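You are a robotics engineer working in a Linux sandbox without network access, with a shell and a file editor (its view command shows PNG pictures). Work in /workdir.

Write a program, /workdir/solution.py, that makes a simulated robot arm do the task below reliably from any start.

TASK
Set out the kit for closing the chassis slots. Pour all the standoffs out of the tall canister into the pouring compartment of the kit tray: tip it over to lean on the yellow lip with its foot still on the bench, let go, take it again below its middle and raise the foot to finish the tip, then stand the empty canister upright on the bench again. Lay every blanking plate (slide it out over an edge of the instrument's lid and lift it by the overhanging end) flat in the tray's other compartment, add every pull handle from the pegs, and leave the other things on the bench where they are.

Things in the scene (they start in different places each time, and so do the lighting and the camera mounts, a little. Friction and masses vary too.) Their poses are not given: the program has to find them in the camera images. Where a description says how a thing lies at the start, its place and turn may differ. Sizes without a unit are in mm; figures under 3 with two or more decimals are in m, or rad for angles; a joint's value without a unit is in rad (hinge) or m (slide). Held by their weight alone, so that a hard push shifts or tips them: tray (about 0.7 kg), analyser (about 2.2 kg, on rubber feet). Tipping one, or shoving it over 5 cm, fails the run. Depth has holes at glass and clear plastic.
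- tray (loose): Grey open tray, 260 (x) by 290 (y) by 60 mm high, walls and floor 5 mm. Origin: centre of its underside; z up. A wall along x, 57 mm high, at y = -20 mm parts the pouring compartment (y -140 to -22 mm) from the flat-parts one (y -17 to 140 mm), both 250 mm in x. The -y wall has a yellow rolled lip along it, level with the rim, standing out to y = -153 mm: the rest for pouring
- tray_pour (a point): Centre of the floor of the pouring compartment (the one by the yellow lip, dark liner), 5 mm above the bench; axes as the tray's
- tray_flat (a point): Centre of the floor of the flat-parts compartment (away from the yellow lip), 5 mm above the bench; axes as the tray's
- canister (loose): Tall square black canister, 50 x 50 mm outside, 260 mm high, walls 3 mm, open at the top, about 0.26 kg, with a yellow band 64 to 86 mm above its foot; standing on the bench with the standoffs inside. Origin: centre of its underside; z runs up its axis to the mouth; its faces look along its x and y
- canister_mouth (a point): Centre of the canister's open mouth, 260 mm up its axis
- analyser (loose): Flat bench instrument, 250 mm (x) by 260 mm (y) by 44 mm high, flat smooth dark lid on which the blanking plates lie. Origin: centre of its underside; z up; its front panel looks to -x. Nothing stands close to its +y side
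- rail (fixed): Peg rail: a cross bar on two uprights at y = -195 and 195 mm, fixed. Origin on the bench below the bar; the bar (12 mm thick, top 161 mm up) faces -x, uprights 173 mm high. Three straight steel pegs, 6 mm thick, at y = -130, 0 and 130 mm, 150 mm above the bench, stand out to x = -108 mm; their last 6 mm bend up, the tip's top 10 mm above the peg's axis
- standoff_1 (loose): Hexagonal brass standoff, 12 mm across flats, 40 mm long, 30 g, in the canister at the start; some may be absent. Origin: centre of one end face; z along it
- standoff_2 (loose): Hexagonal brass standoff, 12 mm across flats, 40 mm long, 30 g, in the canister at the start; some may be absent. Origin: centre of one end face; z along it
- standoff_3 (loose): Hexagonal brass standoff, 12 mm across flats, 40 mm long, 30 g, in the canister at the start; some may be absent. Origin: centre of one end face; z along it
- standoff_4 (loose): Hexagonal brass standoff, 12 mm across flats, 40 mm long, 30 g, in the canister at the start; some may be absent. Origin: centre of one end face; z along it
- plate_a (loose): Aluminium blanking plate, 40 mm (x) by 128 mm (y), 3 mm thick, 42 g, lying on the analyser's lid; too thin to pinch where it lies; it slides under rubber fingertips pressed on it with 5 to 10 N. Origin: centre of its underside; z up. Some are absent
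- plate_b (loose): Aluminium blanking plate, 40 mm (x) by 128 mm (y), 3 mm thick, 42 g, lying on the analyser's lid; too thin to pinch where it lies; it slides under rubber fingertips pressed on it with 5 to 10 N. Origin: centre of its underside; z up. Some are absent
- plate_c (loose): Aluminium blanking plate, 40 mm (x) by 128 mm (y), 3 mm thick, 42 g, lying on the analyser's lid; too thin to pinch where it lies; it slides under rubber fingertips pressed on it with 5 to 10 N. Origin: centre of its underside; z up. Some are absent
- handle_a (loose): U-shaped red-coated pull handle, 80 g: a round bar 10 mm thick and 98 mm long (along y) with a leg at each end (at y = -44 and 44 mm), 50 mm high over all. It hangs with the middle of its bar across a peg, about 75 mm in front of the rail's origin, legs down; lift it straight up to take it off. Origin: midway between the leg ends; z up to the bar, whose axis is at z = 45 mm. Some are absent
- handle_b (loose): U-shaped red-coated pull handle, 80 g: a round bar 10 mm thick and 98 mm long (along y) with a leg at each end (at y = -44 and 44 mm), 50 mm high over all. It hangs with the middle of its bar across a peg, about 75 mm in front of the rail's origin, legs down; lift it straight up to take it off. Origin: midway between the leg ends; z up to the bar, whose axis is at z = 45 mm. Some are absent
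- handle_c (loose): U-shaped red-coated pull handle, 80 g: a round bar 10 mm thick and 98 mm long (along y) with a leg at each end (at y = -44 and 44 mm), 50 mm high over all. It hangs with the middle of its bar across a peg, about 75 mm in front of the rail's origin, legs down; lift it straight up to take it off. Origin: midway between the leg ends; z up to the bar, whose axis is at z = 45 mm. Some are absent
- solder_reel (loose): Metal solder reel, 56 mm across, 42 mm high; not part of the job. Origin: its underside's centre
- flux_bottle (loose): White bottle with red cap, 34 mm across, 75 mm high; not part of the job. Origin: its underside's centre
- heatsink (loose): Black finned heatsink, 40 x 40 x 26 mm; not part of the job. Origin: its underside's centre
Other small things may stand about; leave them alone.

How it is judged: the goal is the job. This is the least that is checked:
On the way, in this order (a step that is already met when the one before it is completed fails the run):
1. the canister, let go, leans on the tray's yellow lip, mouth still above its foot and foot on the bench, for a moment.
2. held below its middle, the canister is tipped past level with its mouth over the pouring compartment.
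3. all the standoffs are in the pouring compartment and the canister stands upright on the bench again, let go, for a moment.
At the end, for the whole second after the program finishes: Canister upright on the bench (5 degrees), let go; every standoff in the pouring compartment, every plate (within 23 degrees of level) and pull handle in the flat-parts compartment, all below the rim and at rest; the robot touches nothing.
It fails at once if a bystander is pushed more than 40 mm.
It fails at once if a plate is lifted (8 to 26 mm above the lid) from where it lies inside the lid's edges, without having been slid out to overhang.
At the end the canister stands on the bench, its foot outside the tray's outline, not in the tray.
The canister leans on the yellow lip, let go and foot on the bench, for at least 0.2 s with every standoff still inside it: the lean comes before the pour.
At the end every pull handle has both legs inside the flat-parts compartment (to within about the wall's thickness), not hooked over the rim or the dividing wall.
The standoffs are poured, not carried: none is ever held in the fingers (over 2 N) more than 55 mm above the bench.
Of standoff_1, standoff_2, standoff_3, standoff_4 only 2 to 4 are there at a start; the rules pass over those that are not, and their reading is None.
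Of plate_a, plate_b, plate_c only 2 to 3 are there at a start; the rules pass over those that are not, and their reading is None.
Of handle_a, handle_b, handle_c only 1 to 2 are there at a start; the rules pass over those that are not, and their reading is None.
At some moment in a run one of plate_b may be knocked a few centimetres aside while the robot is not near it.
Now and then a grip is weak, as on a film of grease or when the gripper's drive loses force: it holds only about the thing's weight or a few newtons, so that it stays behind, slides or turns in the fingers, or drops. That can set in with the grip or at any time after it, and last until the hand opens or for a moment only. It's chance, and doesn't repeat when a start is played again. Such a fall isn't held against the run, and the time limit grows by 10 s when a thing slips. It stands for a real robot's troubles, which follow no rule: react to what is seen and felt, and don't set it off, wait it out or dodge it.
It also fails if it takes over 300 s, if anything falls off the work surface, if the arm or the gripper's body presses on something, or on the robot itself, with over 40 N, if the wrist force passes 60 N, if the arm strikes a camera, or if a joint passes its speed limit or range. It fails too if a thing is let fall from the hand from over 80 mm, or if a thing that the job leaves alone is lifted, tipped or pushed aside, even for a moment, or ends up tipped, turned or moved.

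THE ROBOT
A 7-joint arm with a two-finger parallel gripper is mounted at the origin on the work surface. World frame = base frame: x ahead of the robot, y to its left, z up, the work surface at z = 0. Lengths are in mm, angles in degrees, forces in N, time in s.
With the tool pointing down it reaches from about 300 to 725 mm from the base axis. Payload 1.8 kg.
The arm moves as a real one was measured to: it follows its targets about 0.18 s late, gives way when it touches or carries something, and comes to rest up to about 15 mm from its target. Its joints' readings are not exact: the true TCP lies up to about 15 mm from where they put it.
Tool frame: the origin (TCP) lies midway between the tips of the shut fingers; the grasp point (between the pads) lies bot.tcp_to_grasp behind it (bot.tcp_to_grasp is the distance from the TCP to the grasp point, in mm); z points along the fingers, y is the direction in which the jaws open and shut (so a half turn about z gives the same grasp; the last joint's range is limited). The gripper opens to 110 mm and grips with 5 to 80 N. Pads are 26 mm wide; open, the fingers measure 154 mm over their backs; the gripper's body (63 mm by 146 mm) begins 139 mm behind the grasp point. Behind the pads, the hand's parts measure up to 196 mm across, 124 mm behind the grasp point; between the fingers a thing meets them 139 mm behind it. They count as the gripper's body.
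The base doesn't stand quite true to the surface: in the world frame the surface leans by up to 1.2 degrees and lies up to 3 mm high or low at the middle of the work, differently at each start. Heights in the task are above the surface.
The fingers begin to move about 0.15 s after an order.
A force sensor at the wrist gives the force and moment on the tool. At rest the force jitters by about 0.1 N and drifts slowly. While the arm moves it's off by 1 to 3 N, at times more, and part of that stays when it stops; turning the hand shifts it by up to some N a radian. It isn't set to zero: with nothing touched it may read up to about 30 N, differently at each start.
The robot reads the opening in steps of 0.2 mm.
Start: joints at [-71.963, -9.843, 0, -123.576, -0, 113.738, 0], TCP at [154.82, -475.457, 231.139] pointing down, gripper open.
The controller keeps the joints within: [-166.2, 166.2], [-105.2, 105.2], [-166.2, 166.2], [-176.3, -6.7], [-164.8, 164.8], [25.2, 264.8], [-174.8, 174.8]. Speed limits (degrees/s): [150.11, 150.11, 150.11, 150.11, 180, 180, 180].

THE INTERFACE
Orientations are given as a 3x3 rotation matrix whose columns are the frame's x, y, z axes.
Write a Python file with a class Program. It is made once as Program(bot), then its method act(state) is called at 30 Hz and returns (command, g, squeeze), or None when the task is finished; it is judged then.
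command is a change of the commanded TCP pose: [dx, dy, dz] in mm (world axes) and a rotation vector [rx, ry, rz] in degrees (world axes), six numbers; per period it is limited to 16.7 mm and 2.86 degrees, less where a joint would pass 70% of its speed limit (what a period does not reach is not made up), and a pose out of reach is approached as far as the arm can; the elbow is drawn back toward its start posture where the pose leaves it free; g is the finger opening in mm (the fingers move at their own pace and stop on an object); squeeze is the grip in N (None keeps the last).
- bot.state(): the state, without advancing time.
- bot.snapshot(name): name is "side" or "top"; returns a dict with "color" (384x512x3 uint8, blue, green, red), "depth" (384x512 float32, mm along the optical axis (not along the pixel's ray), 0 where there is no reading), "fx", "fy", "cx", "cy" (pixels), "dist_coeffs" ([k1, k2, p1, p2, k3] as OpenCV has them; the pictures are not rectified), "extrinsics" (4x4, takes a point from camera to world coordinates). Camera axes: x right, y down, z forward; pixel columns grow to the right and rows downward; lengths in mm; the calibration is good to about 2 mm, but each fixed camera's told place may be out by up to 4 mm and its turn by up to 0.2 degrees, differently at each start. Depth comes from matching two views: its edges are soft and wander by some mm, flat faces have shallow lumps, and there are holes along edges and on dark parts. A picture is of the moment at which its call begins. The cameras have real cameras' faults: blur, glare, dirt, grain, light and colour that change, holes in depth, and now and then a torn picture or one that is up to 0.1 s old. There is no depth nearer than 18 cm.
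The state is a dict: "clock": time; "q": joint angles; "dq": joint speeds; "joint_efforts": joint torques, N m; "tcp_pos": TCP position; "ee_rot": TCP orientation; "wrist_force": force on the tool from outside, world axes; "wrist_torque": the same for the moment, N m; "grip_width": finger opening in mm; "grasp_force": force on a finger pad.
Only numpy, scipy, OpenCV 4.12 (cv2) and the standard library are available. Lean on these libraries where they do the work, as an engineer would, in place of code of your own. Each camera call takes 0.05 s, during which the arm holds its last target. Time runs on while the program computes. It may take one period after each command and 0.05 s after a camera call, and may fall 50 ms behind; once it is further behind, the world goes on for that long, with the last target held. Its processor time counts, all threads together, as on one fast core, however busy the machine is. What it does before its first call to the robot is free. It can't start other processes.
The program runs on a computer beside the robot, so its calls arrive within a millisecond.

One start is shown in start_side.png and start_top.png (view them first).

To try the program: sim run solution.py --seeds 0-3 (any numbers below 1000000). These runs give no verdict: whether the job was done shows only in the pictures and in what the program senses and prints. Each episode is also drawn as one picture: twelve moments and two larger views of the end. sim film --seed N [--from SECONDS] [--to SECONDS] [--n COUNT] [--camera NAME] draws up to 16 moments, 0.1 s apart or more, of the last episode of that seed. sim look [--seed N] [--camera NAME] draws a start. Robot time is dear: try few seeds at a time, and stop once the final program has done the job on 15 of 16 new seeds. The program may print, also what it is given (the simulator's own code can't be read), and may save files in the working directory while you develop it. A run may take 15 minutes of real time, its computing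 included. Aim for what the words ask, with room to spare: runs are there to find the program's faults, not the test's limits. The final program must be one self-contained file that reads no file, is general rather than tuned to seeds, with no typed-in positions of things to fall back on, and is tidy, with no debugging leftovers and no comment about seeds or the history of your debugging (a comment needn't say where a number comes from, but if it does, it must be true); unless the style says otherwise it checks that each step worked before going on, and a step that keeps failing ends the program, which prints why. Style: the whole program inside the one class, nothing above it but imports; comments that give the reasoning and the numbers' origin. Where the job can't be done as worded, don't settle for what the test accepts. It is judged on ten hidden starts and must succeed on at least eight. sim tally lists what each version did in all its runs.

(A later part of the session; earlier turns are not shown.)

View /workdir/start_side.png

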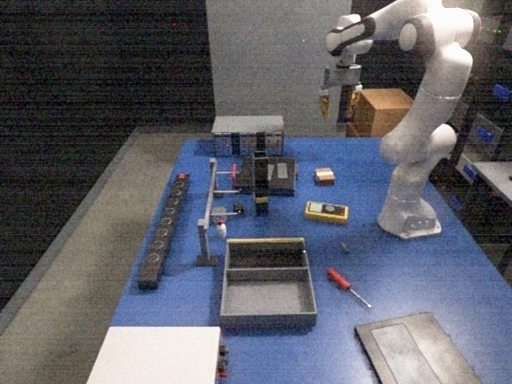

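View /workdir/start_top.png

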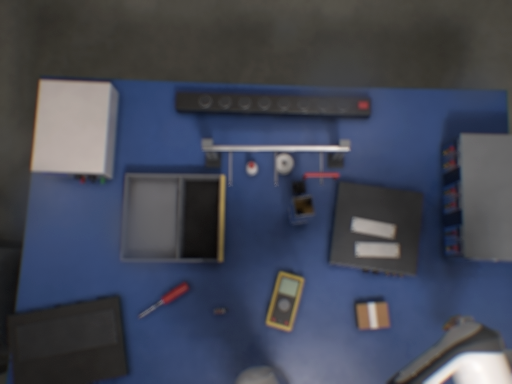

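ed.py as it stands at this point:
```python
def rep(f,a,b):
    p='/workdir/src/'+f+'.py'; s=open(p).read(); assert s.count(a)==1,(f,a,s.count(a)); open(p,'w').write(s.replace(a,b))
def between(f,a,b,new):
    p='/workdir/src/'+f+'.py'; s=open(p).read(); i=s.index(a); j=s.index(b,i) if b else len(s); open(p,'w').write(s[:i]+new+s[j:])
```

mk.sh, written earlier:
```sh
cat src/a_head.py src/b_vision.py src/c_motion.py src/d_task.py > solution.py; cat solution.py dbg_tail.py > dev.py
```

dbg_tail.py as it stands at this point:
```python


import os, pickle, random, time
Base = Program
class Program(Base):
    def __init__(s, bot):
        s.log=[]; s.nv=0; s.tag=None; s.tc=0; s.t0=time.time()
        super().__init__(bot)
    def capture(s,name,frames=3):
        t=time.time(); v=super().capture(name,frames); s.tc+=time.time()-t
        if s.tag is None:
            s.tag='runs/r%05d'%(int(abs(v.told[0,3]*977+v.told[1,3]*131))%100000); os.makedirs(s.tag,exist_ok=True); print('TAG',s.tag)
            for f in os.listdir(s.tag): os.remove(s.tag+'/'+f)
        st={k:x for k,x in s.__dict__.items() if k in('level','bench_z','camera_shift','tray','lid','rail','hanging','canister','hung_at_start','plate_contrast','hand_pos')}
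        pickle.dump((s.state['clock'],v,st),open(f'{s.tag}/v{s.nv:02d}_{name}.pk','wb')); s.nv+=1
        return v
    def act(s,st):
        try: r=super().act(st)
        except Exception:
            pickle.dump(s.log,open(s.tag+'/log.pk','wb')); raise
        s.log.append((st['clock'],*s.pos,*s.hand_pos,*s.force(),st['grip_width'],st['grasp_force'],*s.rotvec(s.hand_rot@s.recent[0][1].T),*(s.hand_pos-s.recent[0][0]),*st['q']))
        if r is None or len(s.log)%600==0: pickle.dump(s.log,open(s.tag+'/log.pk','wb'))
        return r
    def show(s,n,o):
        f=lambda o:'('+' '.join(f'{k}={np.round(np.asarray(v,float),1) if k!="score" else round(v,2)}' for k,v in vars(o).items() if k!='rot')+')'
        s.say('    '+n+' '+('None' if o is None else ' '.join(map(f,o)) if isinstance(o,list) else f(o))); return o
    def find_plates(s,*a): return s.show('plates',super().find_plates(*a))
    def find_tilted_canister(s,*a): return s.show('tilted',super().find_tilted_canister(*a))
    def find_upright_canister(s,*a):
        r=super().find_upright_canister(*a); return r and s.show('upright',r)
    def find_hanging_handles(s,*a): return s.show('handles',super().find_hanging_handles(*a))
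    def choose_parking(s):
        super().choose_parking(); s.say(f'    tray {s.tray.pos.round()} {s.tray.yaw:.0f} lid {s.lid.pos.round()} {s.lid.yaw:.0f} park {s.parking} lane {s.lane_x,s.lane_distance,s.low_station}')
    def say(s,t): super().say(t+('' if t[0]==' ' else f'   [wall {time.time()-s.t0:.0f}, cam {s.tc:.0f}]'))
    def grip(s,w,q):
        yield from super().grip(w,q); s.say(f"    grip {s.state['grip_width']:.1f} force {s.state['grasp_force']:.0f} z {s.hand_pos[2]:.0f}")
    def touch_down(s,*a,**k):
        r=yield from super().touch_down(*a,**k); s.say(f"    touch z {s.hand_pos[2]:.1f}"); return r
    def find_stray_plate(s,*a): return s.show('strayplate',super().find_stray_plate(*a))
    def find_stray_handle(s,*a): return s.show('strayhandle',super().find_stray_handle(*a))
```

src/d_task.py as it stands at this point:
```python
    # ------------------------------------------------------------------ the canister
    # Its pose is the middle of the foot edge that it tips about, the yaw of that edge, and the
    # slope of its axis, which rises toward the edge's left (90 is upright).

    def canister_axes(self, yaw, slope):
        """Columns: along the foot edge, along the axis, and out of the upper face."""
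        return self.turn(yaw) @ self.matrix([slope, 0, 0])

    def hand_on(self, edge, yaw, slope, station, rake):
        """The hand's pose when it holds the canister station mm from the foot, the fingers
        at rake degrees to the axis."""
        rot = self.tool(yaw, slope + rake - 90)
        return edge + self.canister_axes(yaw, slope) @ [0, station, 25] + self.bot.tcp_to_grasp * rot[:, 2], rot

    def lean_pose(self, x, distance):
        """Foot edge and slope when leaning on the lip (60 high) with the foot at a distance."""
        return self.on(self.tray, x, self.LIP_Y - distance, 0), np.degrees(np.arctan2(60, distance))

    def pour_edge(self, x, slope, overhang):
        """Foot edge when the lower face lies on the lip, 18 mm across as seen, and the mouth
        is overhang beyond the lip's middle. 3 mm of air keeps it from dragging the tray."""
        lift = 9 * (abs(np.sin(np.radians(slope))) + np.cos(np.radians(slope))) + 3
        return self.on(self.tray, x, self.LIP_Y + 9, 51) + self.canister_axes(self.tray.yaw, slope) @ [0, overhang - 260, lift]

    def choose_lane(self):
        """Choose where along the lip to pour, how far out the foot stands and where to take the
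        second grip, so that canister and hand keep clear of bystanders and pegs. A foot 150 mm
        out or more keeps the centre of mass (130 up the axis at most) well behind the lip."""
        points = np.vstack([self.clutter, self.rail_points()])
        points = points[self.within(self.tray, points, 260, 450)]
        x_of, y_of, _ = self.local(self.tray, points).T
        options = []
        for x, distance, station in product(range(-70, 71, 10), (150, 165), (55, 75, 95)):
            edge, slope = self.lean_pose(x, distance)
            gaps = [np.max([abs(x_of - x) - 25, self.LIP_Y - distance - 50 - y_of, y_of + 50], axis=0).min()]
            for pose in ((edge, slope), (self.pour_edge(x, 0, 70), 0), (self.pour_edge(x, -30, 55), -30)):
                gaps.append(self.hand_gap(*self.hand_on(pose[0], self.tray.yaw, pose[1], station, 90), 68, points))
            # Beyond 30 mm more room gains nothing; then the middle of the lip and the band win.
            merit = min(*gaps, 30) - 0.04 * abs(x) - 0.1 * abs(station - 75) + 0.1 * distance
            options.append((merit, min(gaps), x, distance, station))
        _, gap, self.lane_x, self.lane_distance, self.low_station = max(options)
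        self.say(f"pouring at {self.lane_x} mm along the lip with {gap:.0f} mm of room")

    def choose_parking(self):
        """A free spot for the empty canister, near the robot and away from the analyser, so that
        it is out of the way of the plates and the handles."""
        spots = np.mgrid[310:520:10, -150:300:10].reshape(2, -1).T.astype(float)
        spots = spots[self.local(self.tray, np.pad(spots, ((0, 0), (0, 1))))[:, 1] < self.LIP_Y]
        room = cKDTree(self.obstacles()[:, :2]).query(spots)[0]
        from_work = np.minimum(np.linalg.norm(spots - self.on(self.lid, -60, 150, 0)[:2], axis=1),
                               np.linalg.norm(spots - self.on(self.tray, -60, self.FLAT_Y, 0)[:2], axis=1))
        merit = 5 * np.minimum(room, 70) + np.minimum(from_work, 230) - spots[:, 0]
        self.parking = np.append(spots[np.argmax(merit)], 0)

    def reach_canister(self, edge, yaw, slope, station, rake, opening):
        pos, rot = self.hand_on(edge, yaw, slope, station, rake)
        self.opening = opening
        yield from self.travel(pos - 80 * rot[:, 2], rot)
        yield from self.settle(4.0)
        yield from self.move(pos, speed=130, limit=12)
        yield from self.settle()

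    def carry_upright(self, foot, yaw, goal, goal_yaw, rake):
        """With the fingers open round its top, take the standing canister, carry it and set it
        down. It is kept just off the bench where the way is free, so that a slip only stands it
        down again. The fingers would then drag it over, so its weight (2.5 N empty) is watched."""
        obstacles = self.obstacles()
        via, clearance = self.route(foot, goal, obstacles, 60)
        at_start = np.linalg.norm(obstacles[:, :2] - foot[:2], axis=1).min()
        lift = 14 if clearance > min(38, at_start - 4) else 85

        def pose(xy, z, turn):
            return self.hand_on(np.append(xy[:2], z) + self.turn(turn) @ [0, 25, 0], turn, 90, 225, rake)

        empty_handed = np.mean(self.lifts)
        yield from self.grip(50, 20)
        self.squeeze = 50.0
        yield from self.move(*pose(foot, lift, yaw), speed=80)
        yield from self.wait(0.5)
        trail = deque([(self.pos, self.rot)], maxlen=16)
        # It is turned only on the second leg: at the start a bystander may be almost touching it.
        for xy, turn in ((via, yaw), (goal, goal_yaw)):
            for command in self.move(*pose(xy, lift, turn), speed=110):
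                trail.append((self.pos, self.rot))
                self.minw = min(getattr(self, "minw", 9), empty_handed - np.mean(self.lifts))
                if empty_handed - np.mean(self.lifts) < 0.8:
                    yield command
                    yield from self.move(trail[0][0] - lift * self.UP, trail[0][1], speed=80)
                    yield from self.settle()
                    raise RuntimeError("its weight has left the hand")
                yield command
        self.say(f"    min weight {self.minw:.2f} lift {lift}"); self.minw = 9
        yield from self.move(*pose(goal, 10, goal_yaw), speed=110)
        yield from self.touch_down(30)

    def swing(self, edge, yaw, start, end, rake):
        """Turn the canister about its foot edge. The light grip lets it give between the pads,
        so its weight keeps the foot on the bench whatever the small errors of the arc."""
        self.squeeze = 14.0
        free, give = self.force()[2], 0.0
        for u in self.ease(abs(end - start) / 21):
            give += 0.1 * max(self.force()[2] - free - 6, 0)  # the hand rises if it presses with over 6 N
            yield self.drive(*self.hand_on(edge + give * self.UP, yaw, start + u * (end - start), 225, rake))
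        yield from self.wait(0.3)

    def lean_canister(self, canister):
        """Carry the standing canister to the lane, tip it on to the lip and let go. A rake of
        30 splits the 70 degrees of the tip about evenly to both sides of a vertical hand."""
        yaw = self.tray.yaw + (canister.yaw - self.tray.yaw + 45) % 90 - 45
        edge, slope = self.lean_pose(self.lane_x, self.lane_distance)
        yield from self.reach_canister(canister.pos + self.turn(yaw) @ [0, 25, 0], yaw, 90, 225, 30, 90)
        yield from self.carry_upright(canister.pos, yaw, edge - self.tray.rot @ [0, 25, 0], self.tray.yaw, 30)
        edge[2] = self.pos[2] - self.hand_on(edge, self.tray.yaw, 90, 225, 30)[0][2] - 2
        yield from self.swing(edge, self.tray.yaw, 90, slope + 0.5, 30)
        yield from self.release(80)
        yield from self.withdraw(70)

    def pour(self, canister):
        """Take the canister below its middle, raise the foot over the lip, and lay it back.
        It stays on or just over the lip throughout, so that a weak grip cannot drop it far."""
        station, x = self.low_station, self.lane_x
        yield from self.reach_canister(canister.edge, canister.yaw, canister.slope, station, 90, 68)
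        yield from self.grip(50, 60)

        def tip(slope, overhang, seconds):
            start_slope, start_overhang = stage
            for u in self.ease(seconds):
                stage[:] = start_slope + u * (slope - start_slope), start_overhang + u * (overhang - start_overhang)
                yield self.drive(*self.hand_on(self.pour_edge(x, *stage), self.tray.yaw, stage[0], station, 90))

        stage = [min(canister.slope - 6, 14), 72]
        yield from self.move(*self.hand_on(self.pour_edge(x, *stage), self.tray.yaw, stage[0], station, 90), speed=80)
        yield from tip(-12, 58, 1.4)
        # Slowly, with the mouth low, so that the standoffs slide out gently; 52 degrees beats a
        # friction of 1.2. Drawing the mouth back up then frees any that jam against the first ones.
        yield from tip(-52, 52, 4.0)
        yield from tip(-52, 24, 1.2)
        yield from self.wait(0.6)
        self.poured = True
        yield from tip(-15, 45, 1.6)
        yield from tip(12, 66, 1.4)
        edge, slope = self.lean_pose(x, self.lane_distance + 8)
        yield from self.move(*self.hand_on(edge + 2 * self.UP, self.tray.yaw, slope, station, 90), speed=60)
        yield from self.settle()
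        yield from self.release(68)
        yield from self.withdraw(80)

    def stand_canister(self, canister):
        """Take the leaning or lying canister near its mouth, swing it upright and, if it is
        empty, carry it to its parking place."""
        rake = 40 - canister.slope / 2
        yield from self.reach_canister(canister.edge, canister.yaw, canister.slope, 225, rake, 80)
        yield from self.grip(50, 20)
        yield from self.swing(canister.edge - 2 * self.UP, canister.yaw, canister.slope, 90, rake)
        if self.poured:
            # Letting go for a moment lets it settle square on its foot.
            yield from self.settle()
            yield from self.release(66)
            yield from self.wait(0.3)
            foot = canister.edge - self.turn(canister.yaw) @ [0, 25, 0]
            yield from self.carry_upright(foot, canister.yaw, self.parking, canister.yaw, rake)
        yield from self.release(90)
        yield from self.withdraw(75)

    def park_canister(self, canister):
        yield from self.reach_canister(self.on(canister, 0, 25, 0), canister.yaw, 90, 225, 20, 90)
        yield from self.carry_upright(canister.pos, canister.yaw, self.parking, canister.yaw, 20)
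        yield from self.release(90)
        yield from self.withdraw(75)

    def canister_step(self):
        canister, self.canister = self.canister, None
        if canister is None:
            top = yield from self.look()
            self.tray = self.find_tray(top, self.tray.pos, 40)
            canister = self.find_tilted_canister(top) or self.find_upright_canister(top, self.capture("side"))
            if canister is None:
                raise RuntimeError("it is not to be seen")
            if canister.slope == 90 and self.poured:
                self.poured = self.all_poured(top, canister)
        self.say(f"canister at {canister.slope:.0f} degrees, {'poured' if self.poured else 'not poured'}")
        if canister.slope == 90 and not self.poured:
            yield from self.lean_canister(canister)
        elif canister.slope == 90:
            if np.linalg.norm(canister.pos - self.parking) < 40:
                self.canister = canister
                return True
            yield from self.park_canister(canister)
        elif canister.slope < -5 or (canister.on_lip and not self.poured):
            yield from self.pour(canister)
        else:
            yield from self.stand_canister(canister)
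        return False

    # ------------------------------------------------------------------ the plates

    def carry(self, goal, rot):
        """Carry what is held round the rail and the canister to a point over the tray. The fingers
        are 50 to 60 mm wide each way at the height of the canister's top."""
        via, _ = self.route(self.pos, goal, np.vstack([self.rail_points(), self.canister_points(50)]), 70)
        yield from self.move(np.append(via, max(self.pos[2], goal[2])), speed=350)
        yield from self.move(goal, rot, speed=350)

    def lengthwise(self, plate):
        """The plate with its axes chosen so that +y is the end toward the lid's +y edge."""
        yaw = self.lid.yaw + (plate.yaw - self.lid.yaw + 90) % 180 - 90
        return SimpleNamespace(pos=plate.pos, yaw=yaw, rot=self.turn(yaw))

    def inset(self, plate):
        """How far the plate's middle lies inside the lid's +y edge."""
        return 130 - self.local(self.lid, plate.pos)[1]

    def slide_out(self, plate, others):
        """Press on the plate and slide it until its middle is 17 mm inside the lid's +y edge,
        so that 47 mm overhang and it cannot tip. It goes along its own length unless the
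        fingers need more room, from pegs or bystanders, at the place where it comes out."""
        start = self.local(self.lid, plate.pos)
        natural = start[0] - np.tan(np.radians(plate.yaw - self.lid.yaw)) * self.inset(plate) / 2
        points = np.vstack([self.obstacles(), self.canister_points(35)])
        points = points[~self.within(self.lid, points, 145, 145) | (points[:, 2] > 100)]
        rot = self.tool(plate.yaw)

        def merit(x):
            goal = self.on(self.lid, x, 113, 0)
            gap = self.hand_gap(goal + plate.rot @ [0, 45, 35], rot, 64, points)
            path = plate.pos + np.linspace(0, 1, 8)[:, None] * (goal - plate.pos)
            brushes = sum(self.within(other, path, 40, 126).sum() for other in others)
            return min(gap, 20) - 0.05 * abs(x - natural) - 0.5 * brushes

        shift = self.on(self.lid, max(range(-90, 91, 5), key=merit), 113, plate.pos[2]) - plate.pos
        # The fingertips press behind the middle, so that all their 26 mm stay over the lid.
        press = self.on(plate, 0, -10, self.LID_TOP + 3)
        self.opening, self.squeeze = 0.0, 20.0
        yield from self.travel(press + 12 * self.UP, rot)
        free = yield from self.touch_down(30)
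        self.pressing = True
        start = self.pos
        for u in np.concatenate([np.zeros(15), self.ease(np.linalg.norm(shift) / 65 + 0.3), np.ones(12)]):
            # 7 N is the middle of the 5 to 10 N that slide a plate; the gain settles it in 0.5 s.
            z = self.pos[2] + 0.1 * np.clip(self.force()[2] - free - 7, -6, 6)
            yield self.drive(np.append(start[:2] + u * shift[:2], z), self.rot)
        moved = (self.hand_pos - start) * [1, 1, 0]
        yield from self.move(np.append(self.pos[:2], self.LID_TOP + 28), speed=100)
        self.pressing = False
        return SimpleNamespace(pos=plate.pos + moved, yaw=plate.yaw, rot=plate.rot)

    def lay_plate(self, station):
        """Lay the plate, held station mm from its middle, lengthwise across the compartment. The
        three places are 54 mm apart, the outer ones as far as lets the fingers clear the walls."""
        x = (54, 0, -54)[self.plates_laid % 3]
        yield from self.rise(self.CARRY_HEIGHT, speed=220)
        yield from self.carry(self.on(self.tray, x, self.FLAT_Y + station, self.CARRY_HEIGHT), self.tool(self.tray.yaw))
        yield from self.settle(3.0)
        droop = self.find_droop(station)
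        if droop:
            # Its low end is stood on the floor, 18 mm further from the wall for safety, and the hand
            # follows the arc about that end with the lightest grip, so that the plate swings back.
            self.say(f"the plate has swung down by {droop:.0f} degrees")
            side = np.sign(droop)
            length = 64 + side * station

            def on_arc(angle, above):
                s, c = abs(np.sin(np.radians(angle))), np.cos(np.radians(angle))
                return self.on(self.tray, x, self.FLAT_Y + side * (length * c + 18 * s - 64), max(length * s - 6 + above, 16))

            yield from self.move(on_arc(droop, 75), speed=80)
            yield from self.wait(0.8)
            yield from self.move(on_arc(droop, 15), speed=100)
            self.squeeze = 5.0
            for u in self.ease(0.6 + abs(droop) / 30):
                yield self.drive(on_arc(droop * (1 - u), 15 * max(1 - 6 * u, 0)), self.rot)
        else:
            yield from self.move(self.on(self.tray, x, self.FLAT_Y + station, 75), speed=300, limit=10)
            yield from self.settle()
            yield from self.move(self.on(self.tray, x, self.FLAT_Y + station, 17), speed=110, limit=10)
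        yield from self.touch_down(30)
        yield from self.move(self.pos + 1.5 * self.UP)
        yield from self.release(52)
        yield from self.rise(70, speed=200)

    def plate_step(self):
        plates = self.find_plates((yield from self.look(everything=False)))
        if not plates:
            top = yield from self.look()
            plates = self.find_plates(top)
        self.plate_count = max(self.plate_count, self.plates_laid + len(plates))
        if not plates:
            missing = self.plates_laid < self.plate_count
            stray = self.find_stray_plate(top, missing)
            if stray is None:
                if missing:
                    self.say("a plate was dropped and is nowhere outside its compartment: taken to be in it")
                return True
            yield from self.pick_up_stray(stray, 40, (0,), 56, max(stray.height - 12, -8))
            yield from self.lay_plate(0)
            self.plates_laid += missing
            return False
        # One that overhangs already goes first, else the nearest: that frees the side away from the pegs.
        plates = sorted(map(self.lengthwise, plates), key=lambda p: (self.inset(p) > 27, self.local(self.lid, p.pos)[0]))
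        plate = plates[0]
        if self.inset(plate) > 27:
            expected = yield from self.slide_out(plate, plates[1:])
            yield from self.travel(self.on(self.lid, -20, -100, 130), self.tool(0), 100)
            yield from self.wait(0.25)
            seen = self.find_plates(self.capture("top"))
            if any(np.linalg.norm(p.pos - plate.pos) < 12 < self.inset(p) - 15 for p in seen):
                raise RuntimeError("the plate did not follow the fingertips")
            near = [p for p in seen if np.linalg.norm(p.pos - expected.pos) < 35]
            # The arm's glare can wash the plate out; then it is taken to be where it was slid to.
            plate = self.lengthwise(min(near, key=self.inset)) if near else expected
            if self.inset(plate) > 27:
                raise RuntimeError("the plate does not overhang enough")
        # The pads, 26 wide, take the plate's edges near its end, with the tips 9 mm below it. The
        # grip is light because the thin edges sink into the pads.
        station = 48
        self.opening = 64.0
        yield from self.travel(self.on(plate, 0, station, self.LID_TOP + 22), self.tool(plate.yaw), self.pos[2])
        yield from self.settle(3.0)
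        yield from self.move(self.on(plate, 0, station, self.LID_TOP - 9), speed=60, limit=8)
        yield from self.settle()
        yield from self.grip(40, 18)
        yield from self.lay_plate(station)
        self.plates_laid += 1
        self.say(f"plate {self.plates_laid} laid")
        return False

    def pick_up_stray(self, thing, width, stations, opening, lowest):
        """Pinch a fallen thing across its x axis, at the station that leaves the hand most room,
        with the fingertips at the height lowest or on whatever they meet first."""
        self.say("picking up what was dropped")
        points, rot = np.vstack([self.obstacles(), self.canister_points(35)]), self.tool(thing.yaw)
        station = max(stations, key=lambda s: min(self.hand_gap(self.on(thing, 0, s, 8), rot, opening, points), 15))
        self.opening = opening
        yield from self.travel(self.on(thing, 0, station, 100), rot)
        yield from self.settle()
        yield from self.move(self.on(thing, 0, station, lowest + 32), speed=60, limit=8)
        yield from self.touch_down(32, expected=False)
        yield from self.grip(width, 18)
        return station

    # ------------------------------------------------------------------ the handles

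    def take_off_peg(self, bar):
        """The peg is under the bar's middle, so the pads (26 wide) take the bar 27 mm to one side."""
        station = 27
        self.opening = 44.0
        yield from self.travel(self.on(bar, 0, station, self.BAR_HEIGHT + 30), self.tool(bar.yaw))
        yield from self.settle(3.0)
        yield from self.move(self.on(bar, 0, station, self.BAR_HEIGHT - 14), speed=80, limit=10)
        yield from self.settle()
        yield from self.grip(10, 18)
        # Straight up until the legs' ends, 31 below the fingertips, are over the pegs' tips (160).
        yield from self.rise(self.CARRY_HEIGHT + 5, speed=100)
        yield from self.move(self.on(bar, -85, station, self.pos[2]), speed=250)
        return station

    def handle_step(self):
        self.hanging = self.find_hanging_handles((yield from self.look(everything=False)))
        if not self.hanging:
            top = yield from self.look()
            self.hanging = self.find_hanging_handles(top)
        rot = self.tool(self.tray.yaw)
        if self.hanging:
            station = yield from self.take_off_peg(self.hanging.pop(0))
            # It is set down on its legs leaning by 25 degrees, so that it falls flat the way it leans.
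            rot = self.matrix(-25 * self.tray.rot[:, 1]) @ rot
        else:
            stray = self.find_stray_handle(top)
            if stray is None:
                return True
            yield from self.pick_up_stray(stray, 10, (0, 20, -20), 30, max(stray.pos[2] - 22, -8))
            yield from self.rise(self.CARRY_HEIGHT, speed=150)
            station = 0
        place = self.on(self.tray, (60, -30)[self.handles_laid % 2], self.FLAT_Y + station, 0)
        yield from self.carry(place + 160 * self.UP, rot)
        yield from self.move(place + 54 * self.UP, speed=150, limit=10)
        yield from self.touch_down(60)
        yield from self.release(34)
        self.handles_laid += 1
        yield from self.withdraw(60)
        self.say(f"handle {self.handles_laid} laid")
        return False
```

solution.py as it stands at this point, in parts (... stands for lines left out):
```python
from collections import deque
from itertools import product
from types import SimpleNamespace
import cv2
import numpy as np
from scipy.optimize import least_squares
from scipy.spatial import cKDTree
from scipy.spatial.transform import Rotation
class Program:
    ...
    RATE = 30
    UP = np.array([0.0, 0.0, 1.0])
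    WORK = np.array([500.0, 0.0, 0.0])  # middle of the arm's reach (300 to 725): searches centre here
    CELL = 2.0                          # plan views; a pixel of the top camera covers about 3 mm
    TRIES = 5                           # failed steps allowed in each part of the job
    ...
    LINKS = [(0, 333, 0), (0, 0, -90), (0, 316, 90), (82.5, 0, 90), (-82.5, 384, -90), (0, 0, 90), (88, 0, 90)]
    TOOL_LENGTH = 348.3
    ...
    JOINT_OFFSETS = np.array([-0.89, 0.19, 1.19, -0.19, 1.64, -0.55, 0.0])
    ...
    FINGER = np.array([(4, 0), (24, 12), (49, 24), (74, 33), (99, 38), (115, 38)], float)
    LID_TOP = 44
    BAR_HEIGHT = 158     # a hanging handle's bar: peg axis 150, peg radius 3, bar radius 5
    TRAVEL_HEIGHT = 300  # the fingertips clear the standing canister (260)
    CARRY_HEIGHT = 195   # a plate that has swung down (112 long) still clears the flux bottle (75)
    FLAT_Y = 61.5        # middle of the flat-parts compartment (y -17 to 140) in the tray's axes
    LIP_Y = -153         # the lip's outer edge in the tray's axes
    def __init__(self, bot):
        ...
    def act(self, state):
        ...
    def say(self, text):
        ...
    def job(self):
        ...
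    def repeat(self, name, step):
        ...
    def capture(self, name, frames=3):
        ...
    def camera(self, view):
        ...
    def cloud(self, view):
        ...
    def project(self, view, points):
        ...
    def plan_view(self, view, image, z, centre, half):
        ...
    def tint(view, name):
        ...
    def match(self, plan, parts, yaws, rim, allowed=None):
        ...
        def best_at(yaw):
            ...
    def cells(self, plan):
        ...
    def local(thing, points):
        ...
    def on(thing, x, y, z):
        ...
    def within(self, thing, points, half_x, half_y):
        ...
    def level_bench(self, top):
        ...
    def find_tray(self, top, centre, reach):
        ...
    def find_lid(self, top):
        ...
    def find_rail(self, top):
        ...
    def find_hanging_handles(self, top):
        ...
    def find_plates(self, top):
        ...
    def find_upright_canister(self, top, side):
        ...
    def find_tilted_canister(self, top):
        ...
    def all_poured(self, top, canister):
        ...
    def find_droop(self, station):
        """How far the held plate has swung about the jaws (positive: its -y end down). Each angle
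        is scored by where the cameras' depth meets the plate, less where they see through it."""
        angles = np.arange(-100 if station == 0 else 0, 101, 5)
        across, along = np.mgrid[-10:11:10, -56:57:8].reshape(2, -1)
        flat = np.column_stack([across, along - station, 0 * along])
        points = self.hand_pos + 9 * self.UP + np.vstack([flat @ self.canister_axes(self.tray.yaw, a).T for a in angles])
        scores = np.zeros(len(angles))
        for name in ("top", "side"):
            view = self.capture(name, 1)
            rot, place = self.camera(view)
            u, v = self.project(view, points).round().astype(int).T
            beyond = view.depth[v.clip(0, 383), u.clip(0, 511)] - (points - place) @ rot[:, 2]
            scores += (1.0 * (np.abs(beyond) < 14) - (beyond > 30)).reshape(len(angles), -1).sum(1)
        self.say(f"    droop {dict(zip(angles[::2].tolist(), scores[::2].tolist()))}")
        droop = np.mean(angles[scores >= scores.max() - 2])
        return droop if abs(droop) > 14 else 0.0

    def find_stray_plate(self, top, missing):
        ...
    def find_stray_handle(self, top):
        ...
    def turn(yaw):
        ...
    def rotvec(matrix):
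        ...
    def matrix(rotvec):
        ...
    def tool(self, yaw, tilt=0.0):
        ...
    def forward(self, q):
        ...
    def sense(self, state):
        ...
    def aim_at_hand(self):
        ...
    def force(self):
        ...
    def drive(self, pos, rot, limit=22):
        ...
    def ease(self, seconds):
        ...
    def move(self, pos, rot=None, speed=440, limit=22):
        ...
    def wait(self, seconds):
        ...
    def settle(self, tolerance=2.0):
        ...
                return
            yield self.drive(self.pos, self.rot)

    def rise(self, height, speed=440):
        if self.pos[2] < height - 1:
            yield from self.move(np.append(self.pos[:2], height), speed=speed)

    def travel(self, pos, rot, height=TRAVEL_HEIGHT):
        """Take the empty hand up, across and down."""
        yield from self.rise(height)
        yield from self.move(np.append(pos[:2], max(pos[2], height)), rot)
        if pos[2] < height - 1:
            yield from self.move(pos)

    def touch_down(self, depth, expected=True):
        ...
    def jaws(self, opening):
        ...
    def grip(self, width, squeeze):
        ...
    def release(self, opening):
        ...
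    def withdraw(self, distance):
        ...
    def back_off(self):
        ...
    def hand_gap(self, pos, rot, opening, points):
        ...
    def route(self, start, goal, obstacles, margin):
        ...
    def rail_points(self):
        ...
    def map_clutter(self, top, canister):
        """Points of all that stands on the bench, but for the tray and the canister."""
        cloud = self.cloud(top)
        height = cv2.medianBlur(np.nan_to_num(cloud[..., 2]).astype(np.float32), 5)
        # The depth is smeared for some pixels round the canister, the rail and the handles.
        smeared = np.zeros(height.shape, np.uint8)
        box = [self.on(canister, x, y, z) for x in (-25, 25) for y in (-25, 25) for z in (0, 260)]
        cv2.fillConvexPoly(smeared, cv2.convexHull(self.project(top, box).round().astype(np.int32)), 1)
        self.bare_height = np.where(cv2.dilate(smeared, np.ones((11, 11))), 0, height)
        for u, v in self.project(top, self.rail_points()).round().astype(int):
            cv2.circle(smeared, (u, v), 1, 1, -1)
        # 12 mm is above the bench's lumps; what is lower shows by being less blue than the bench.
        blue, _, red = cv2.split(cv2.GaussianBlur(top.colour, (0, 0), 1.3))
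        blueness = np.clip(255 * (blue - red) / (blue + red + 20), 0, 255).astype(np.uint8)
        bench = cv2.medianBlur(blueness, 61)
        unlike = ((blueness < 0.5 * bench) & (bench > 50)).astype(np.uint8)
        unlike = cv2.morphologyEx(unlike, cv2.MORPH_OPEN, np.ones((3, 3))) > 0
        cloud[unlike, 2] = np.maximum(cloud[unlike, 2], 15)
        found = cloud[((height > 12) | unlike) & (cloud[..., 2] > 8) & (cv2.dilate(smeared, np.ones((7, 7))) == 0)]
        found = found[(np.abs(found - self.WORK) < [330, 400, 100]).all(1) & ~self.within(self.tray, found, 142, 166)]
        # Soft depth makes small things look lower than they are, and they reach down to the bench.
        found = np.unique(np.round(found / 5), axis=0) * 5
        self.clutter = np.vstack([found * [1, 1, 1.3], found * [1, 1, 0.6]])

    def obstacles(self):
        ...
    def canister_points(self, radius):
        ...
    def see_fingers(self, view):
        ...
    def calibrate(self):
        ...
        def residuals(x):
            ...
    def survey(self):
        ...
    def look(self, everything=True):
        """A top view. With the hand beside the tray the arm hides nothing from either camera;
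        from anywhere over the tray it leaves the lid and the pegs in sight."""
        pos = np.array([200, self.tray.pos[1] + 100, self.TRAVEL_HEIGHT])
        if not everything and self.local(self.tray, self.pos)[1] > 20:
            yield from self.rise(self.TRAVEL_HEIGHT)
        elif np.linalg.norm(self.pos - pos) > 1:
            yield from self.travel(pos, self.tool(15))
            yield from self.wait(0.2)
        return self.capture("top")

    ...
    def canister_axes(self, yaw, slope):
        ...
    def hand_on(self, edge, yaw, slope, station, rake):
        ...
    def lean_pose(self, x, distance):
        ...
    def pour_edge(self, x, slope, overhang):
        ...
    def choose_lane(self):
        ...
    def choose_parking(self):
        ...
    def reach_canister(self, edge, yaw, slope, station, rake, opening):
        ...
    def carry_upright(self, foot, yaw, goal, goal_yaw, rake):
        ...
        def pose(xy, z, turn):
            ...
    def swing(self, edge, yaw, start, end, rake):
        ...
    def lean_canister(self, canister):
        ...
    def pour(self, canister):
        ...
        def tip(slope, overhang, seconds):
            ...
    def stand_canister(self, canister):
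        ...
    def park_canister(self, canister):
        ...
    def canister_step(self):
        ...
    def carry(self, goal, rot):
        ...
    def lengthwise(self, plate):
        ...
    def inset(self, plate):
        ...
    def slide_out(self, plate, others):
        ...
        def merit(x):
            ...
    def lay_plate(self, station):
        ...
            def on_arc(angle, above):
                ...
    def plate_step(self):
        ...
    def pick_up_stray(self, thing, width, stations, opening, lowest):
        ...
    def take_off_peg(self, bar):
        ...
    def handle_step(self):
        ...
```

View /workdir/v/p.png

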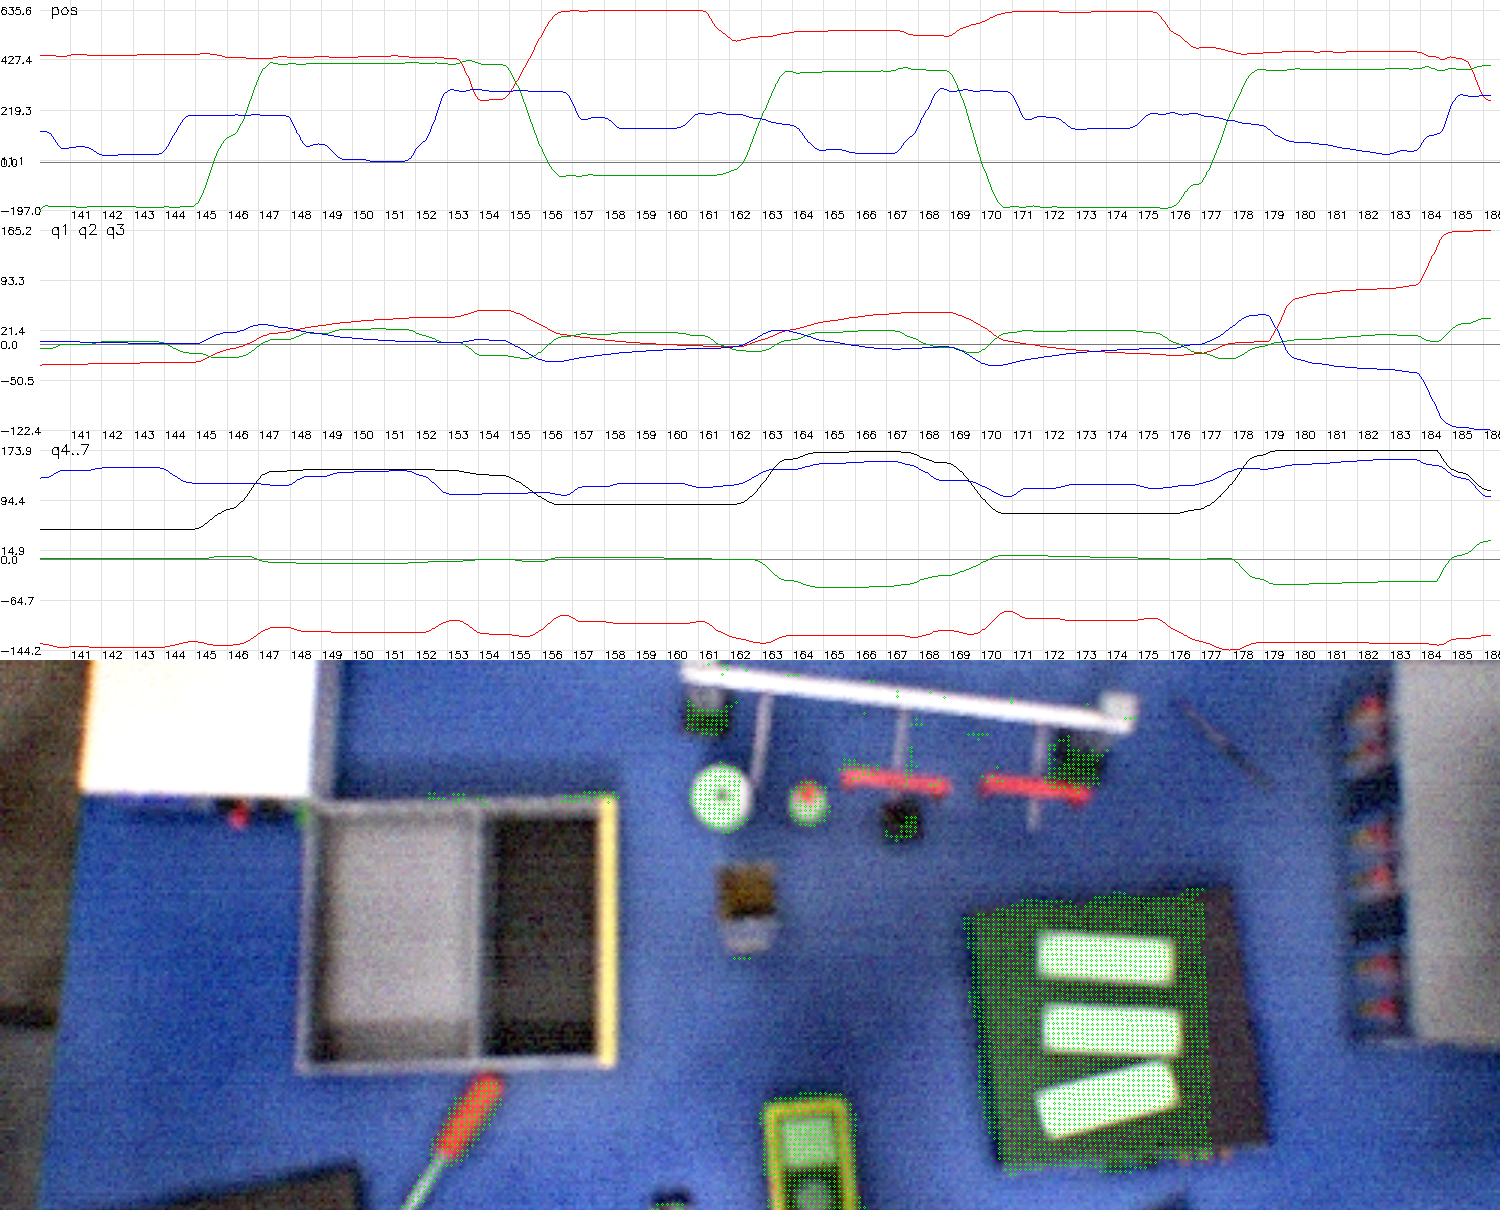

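```bash
cd /workdir; python3 - <<'E'
from ed import *
between('c_motion',"    def travel(","    def touch_down",'''    def plumb(self, rot):
        """The nearest orientation with the fingers straight down."""
        return Rotation.align_vectors([-self.UP], [rot[:, 2]])[0].as_matrix() @ rot

    def travel(self, pos, rot, height=TRAVEL_HEIGHT):
        """Take the empty hand up, across and down. It is kept plumb up there: leaning outward
        at that height, it would put the wrist out of reach."""
        if self.pos[2] < height - 45:
            yield from self.move(np.append(self.pos[:2], height), self.plumb(self.rot))
        yield from self.rise(height)
        if pos[2] < height - 45:
            yield from self.move(np.append(pos[:2], height), self.plumb(rot))
        elif pos[2] < height:
            yield from self.move(np.append(pos[:2], height), rot)
        yield from self.move(pos, rot)

''')
rep('c_motion',"            yield from self.rise(self.TRAVEL_HEIGHT)\n","            yield from self.move(np.append(self.pos[:2], self.TRAVEL_HEIGHT), self.plumb(self.rot))\n")
rep('c_motion',"self.travel(pos, self.tool(15))","self.travel(pos, self.tool(25))")
rep('c_motion',"        self.bare_height = np.where(cv2.dilate(smeared, np.ones((11, 11))), 0, height)\n","        smeared = cv2.dilate(smeared, np.ones((5, 5)))\n        self.bare_height = np.where(cv2.dilate(smeared, np.ones((7, 7))), 0, height)\n")
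rep('d_task',"stage[0], station, 90))\n","stage[0], station, 90), 15)\n")
rep('d_task',"slope, station, 90), speed=60)","slope, station, 90), speed=60, limit=10)")
rep('d_task',"z = self.pos[2] + 0.1 * np.clip","z = self.pos[2] + 0.15 * np.clip")
rep('d_task',"; the gain settles it in 0.5 s.",".")
rep('d_task','''    def slide_out(self''','''    def grasp_station(self, plate):
        """How far from its middle to take the plate, so that the open fingers (26 wide, 34 from
        the centre line to their backs) pass 7 mm clear of the lid; None if it overhangs too little."""
        skew = np.radians(abs(plate.yaw - self.lid.yaw))
        station = max(48, 13 + (self.inset(plate) + 7 + 34 * np.sin(skew)) / max(np.cos(skew), 0.1))
        return station if station < 63 and self.inset(plate) < 28 else None

    def slide_out(self''')
between('d_task',"        plates = sorted(map","        yield from self.settle(3.0)\n        yield from self.move(self.on(plate, 0, station, self.LID_TOP - 9)",'''        plate, *others = sorted(map(self.lengthwise, plates),
                                key=lambda p: (self.grasp_station(p) is None, self.local(self.lid, p.pos)[0]))
        if self.grasp_station(plate) is None:
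            plate = yield from self.slide_out(plate, others)
            yield from self.travel(self.on(self.lid, -20, -100, 130), self.tool(0), 130)
            yield from self.wait(0.25)
            seen = [p for p in self.find_plates(self.capture("top"))
                    if all(np.linalg.norm(p.pos - other.pos) > 30 for other in others)]
            # The arm's glare can wash the plate out; then it is taken to be where it was slid to.
            if seen:
                plate = self.lengthwise(min(seen, key=self.inset))
        station = self.grasp_station(plate)
        if station is None:
            raise RuntimeError("the plate does not overhang enough")
        # The pads take the plate's edges with the fingertips 9 mm below it. The grip is light
        # because the thin edges sink into the pads.
        self.opening = 58.0
        yield from self.travel(self.on(plate, 0, station, self.LID_TOP + 22), self.tool(plate.yaw), min(self.pos[2], 300))
''')
rep('d_task',", min(self.pos[2], 300))",", self.pos[2])")
rep('d_task',"rot, 64, points)","rot, 58, points)")
rep('d_task','''        x = (54, 0, -54)[self.plates_laid % 3]
''','''        x = (54, 0, -54)[self.plates_laid % 3]
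        y = self.FLAT_Y + min(station, (station + 48) / 2)  # held at its very end, the fingers need room too
''')
s=open('src/d_task.py').read().replace("x, self.FLAT_Y + station, ","x, y, "); open('src/d_task.py','w').write(s)
rep('d_task','''        rot = self.tool(self.tray.yaw)
        if self.hanging:''','''        # The bar goes along the compartment, which also keeps the last joint far from its limit.
        rot = self.tool(self.tray.yaw + 90)
        if self.hanging:''')
rep('d_task',"self.matrix(-25 * self.tray.rot[:, 1]) @ rot","self.matrix(25 * self.tray.rot[:, 0]) @ rot")
rep('d_task',"(60, -30)[self.handles_laid % 2], self.FLAT_Y + station, 0)","(50, -50)[self.handles_laid % 2] - station, self.FLAT_Y + 10, 0)")
rep('d_task',"        self.say(f\"    min weight {self.minw:.2f} lift {lift}\"); self.minw = 9\n","        self.say(f\"    min weight {self.minw:.2f} lift {lift}\")\n")
rep('d_task',"        trail = deque(","        self.minw = 9\n        trail = deque(")
rep('b_vision','''        self.say(f"    droop {dict(zip(angles[::2].tolist(), scores[::2].tolist()))}")
''','''        self.say(f"    droop {scores[::2].astype(int).tolist()}")
''')
E
cat >> dbg_tail.py <<'E'
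    def job(s):
        yield from super().job()
        L=np.array(s.log); print('maxerr',np.linalg.norm(L[:,15:18],axis=1).max().round(),'q',L[:,18:].min(0).round(),L[:,18:].max(0).round())
E
sh mk.sh; time sim run dev.py --seeds 11,4,29,26 > o.txt; grep -vE "  (plates|handles) |touch z|tilted None" o.txt| cut -c1-170
```

```text
seed 11: ran (186.28 s, 5.38 s of it while the program computed)
  peaks (forces smoothed over 0.04 s; joint_speed as a share of its limit): {'wrist_N': 15.22, 'joint_speed': 0.49}
  printed:
    TAG runs/r46324
       7.4 s  hand-eye fit from 2 views; top camera moved [0. 0. 0.]   [wall 38, cam 24]
       7.4 s      upright (pos=[519.5 -34.7   0. ] yaw=-6.3 slope=90.0)
       7.4 s  pouring at -10 mm along the lip with 34 mm of room   [wall 44, cam 24]
       7.4 s      tray [450. 318.   0.] 8 lid [ 382. -314.   44.] -6 park [390.  80.   0.] lane (-10, 165, 75)
       7.4 s  found 3 plates and 1 handles   [wall 44, cam 24]
      12.5 s  canister at 90 degrees, not poured   [wall 55, cam 24]
      18.4 s      grip 49.3 force 20 z 207
      19.7 s      min weight 2.62 lift 14
      28.3 s      tilted (edge=[487.9 -13.2   0. ] yaw=8.7 slope=18.5 on_lip=1.0)
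      28.3 s  canister at 18 degrees, not poured   [wall 97, cam 28]
      33.8 s      grip 48.1 force 60 z 30
      49.3 s      tilted (edge=[468.7  15.8   0. ] yaw=6.5 slope=21.3 on_lip=1.0)
      49.3 s  canister at 21 degrees, poured   [wall 161, cam 31]
      54.4 s      grip 49.0 force 20 z 91
      60.9 s      grip 49.3 force 20 z 205
      63.2 s      min weight 2.21 lift 14
      68.6 s      upright (pos=[403.6  46.8   0. ] yaw=15.6 slope=90.0)
      68.6 s      brass 3236.0 inside 0.13
      68.6 s  canister at 90 degrees, poured   [wall 234, cam 38]
      83.4 s  plates: the fingers closed to 0 mm, not 40; trying again   [wall 276, cam 45]
     101.5 s      grip 37.5 force 18 z 34
     105.8 s      droop [46, 52, 22, 16, 13, 10, 8, -10, -18, -23, -24]
     110.8 s  plate 1 laid   [wall 353, cam 53]
     126.1 s      grip 37.5 force 18 z 34
     130.3 s      droop [48, 43, 26, 20, 13, 10, 4, -16, -21, -24, -26]
     135.8 s  plate 2 laid   [wall 424, cam 59]
     152.1 s  plates: the fingers closed to 0 mm, not 40; trying again   [wall 463, cam 63]
     163.0 s  plates: the fingers closed to 0 mm, not 40; trying again   [wall 491, cam 67]
     174.0 s  plates: the fingers closed to 0 mm, not 40; trying again   [wall 516, cam 69]
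     184.8 s  giving up: plates: the fingers closed to 0 mm, not 40   [wall 540, cam 71]
    maxerr 33.0 q [ -72.  -53.  -34. -163.  -42.   66.   -0.] [ 51.  33.  41. -73.  28. 149. 144.]
seed 4: ran (105.22 s, 2.77 s of it while the program computed)
  peaks (forces smoothed over 0.04 s; joint_speed as a share of its limit): {'wrist_N': 15.04, 'joint_speed': 0.46}
  printed:
    TAG runs/r77722
       7.4 s  hand-eye fit from 4 views; top camera moved [-1.3 -3.   2.8]   [wall 30, cam 15]
       7.4 s      upright (pos=[513.4 -66.9   0. ] yaw=-18.6 slope=90.0)
       7.4 s  pouring at 50 mm along the lip with 4 mm of room   [wall 34, cam 15]
       7.4 s      tray [528. 298.   0.] -7 lid [ 480. -306.   44.] -4 park [310. 100.   0.] lane (50, 150, 75)
       7.4 s  found 2 plates and 1 handles   [wall 34, cam 15]
      12.4 s  canister at 90 degrees, not poured   [wall 44, cam 15]
      18.3 s      grip 49.0 force 20 z 207
      19.7 s      min weight 2.94 lift 14
      28.5 s      tilted (edge=[545.9  -9.1   0. ] yaw=-7.1 slope=21.8 on_lip=1.0)
      28.5 s  canister at 22 degrees, not poured   [wall 86, cam 18]
      34.1 s      grip 47.9 force 60 z 35
      50.7 s      tilted (edge=[536.  -10.7   0. ] yaw=-8.3 slope=20.4 on_lip=1.0)
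      50.7 s  canister at 20 degrees, poured   [wall 171, cam 21]
      56.5 s      grip 49.0 force 20 z 88
      63.0 s      grip 49.0 force 20 z 200
      67.4 s      min weight 2.20 lift 14
      73.3 s      upright (pos=[312.3  92.6   0. ] yaw=-10.5 slope=90.0)
      73.3 s      brass 3700.0 inside -0.05
      73.3 s  canister at 90 degrees, poured   [wall 256, cam 27]
      89.4 s  the grip feels weak (1 of 18 N); taking it again   [wall 303, cam 32]
      90.8 s      grip 33.8 force 18 z 35
      94.5 s      droop [21, 37, 37, 22, 14, 4, 1, -18, -21, -25, -21]
      94.5 s  the plate has swung down by 15 degrees   [wall 325, cam 34]
     101.7 s  plate 1 laid   [wall 348, cam 34]
     103.6 s  plates: the arm cannot follow; trying again   [wall 355, cam 37]
     103.9 s  giving up: the arm cannot follow   [wall 356, cam 37]
    maxerr 69.0 q [ -72.  -51.  -33. -162.  -41.   66.   -0.] [ 48.  48.  41. -40.  31. 145. 138.]
seed 29: ran (189.59 s, 4.51 s of it while the program computed)
  peaks (forces smoothed over 0.04 s; joint_speed as a share of its limit): {'wrist_N': 14.69, 'joint_speed': 0.5}
  printed:
    TAG runs/r69620
       7.4 s  hand-eye fit from 3 views; top camera moved [-0.7 -1.7  0.5]   [wall 34, cam 21]
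       7.4 s      upright (pos=[558.9 -47.6   0. ] yaw=-21.6 slope=90.0)
       7.4 s  pouring at -20 mm along the lip with 30 mm of room   [wall 38, cam 21]
       7.4 s      tray [512. 278.   0.] -0 lid [ 414. -332.   44.] -2 park [310.  50.   0.] lane (-20, 165, 75)
       7.4 s  found 3 plates and 2 handles   [wall 38, cam 21]
      12.4 s  canister at 90 degrees, not poured   [wall 47, cam 21]
      18.2 s      grip 49.5 force 20 z 207
      19.9 s      min weight 2.68 lift 14
      28.5 s      tilted (edge=[499.2 -47.7   0. ] yaw=0.9 slope=18.9 on_lip=1.0)
      28.5 s  canister at 19 degrees, not poured   [wall 91, cam 24]
      34.0 s      grip 47.9 force 60 z 30
      49.5 s      tilted (edge=[490.5 -39.    0. ] yaw=1.0 slope=19.5 on_lip=1.0)
      49.5 s  canister at 19 degrees, poured   [wall 153, cam 26]
      54.5 s      grip 49.0 force 20 z 85
      61.1 s      grip 49.0 force 20 z 201
      64.8 s      min weight 2.39 lift 14
      70.6 s      upright (pos=[316.1  35.2   0. ] yaw=4.1 slope=90.0)
      70.6 s      brass 4380.0 inside 0.05
      70.6 s  canister at 90 degrees, poured   [wall 224, cam 32]
      87.0 s      grip 37.2 force 18 z 34
      90.8 s      droop [54, 39, 20, 15, 13, 14, 10, -11, -19, -19, -23]
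      95.7 s  plate 1 laid   [wall 289, cam 40]
     111.0 s      grip 37.2 force 18 z 34
     115.7 s      droop [72, 45, 22, 16, 13, 11, 3, -12, -20, -19, -23]
     119.9 s  plate 2 laid   [wall 350, cam 46]
     135.9 s      grip 37.2 force 18 z 34
     139.7 s      droop [59, 51, 21, 17, 13, 12, 11, -6, -13, -15, -19]
     145.1 s  plate 3 laid   [wall 413, cam 52]
     147.7 s      strayplate None
     154.2 s      grip 7.3 force 18 z 143
     161.4 s  handle 1 laid   [wall 453, cam 58]
     168.2 s  handles: the fingers closed to 0 mm, not 10; trying again   [wall 468, cam 60]
     177.5 s      grip 7.3 force 18 z 143
     185.0 s  handle 2 laid   [wall 509, cam 61]
     187.9 s      strayhandle None
     187.9 s  finished   [wall 518, cam 65]
    maxerr 34.0 q [ -72.  -51.  -35. -156.  -42.   66.   -4.] [ 54.  38.  41. -65.  41. 153. 143.]
seed 26: ran (141.67 s, 3.45 s of it while the program computed)
  peaks (forces smoothed over 0.04 s; joint_speed as a share of its limit): {'wrist_N': 15.29, 'joint_speed': 0.57}
  printed:
    TAG runs/r76675
       7.4 s  hand-eye fit from 4 views; top camera moved [ 1.  -3.6  2.4]   [wall 36, cam 22]
       7.4 s      upright (pos=[476.3 -51.    0. ] yaw=3.6 slope=90.0)
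       7.4 s  pouring at -30 mm along the lip with 36 mm of room   [wall 40, cam 22]
       7.4 s      tray [517. 312.   0.] -6 lid [ 420. -310.   44.] 6 park [310.  70.   0.] lane (-30, 165, 75)
       7.4 s  found 2 plates and 1 handles   [wall 40, cam 22]
      12.2 s  canister at 90 degrees, not poured   [wall 49, cam 22]
      18.6 s      grip 49.0 force 20 z 209
      20.1 s      min weight 3.09 lift 14
      29.4 s      tilted (edge=[458.5  -2.1   0. ] yaw=-5.6 slope=19.9 on_lip=1.0)
      29.4 s  canister at 20 degrees, not poured   [wall 96, cam 25]
      35.0 s      grip 47.9 force 60 z 31
      50.9 s      tilted (edge=[448.6  -8.9   0. ] yaw=-7.5 slope=18.9 on_lip=1.0)
      50.9 s  canister at 19 degrees, poured   [wall 160, cam 27]
      56.0 s      grip 49.0 force 20 z 83
      62.6 s      grip 49.0 force 20 z 197
      65.7 s      min weight 2.13 lift 14
      71.9 s      upright (pos=[308.9  65.8   0. ] yaw=-4.1 slope=90.0)
      71.9 s      brass 2828.0 inside 0.00
      71.9 s  canister at 90 degrees, poured   [wall 230, cam 34]
      88.2 s      grip 37.0 force 18 z 34
      92.1 s      droop [43, 32, 14, 10, 11, 8, 8, -8, -16, -21, -22]
      97.0 s  plate 1 laid   [wall 291, cam 42]
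     113.2 s      grip 37.0 force 18 z 34
     117.0 s      droop [58, 37, 20, 13, 11, 10, 5, -12, -21, -22, -21]
     122.0 s  plate 2 laid   [wall 350, cam 49]
     124.4 s      strayplate None
     130.4 s      grip 7.3 force 18 z 144
     137.4 s  handle 1 laid   [wall 396, cam 56]
     140.0 s      strayhandle None
     140.0 s  finished   [wall 407, cam 61]
    maxerr 43.0 q [ -72.  -53.  -37. -162.  -41.   66.   -0.] [ 54.  43.  41. -49.  32. 151. 148.]
seed 4 drawn, picture: /workdir/pics/film_37_4.png
seed 11 drawn, picture: /workdir/pics/film_37_11.png
seed 26 drawn, picture: /workdir/pics/film_37_26.png
seed 29 drawn, picture: /workdir/pics/film_37_29.png
4 run

real	9m11.731s
user	0m0.062s
sys	0m0.012s
```

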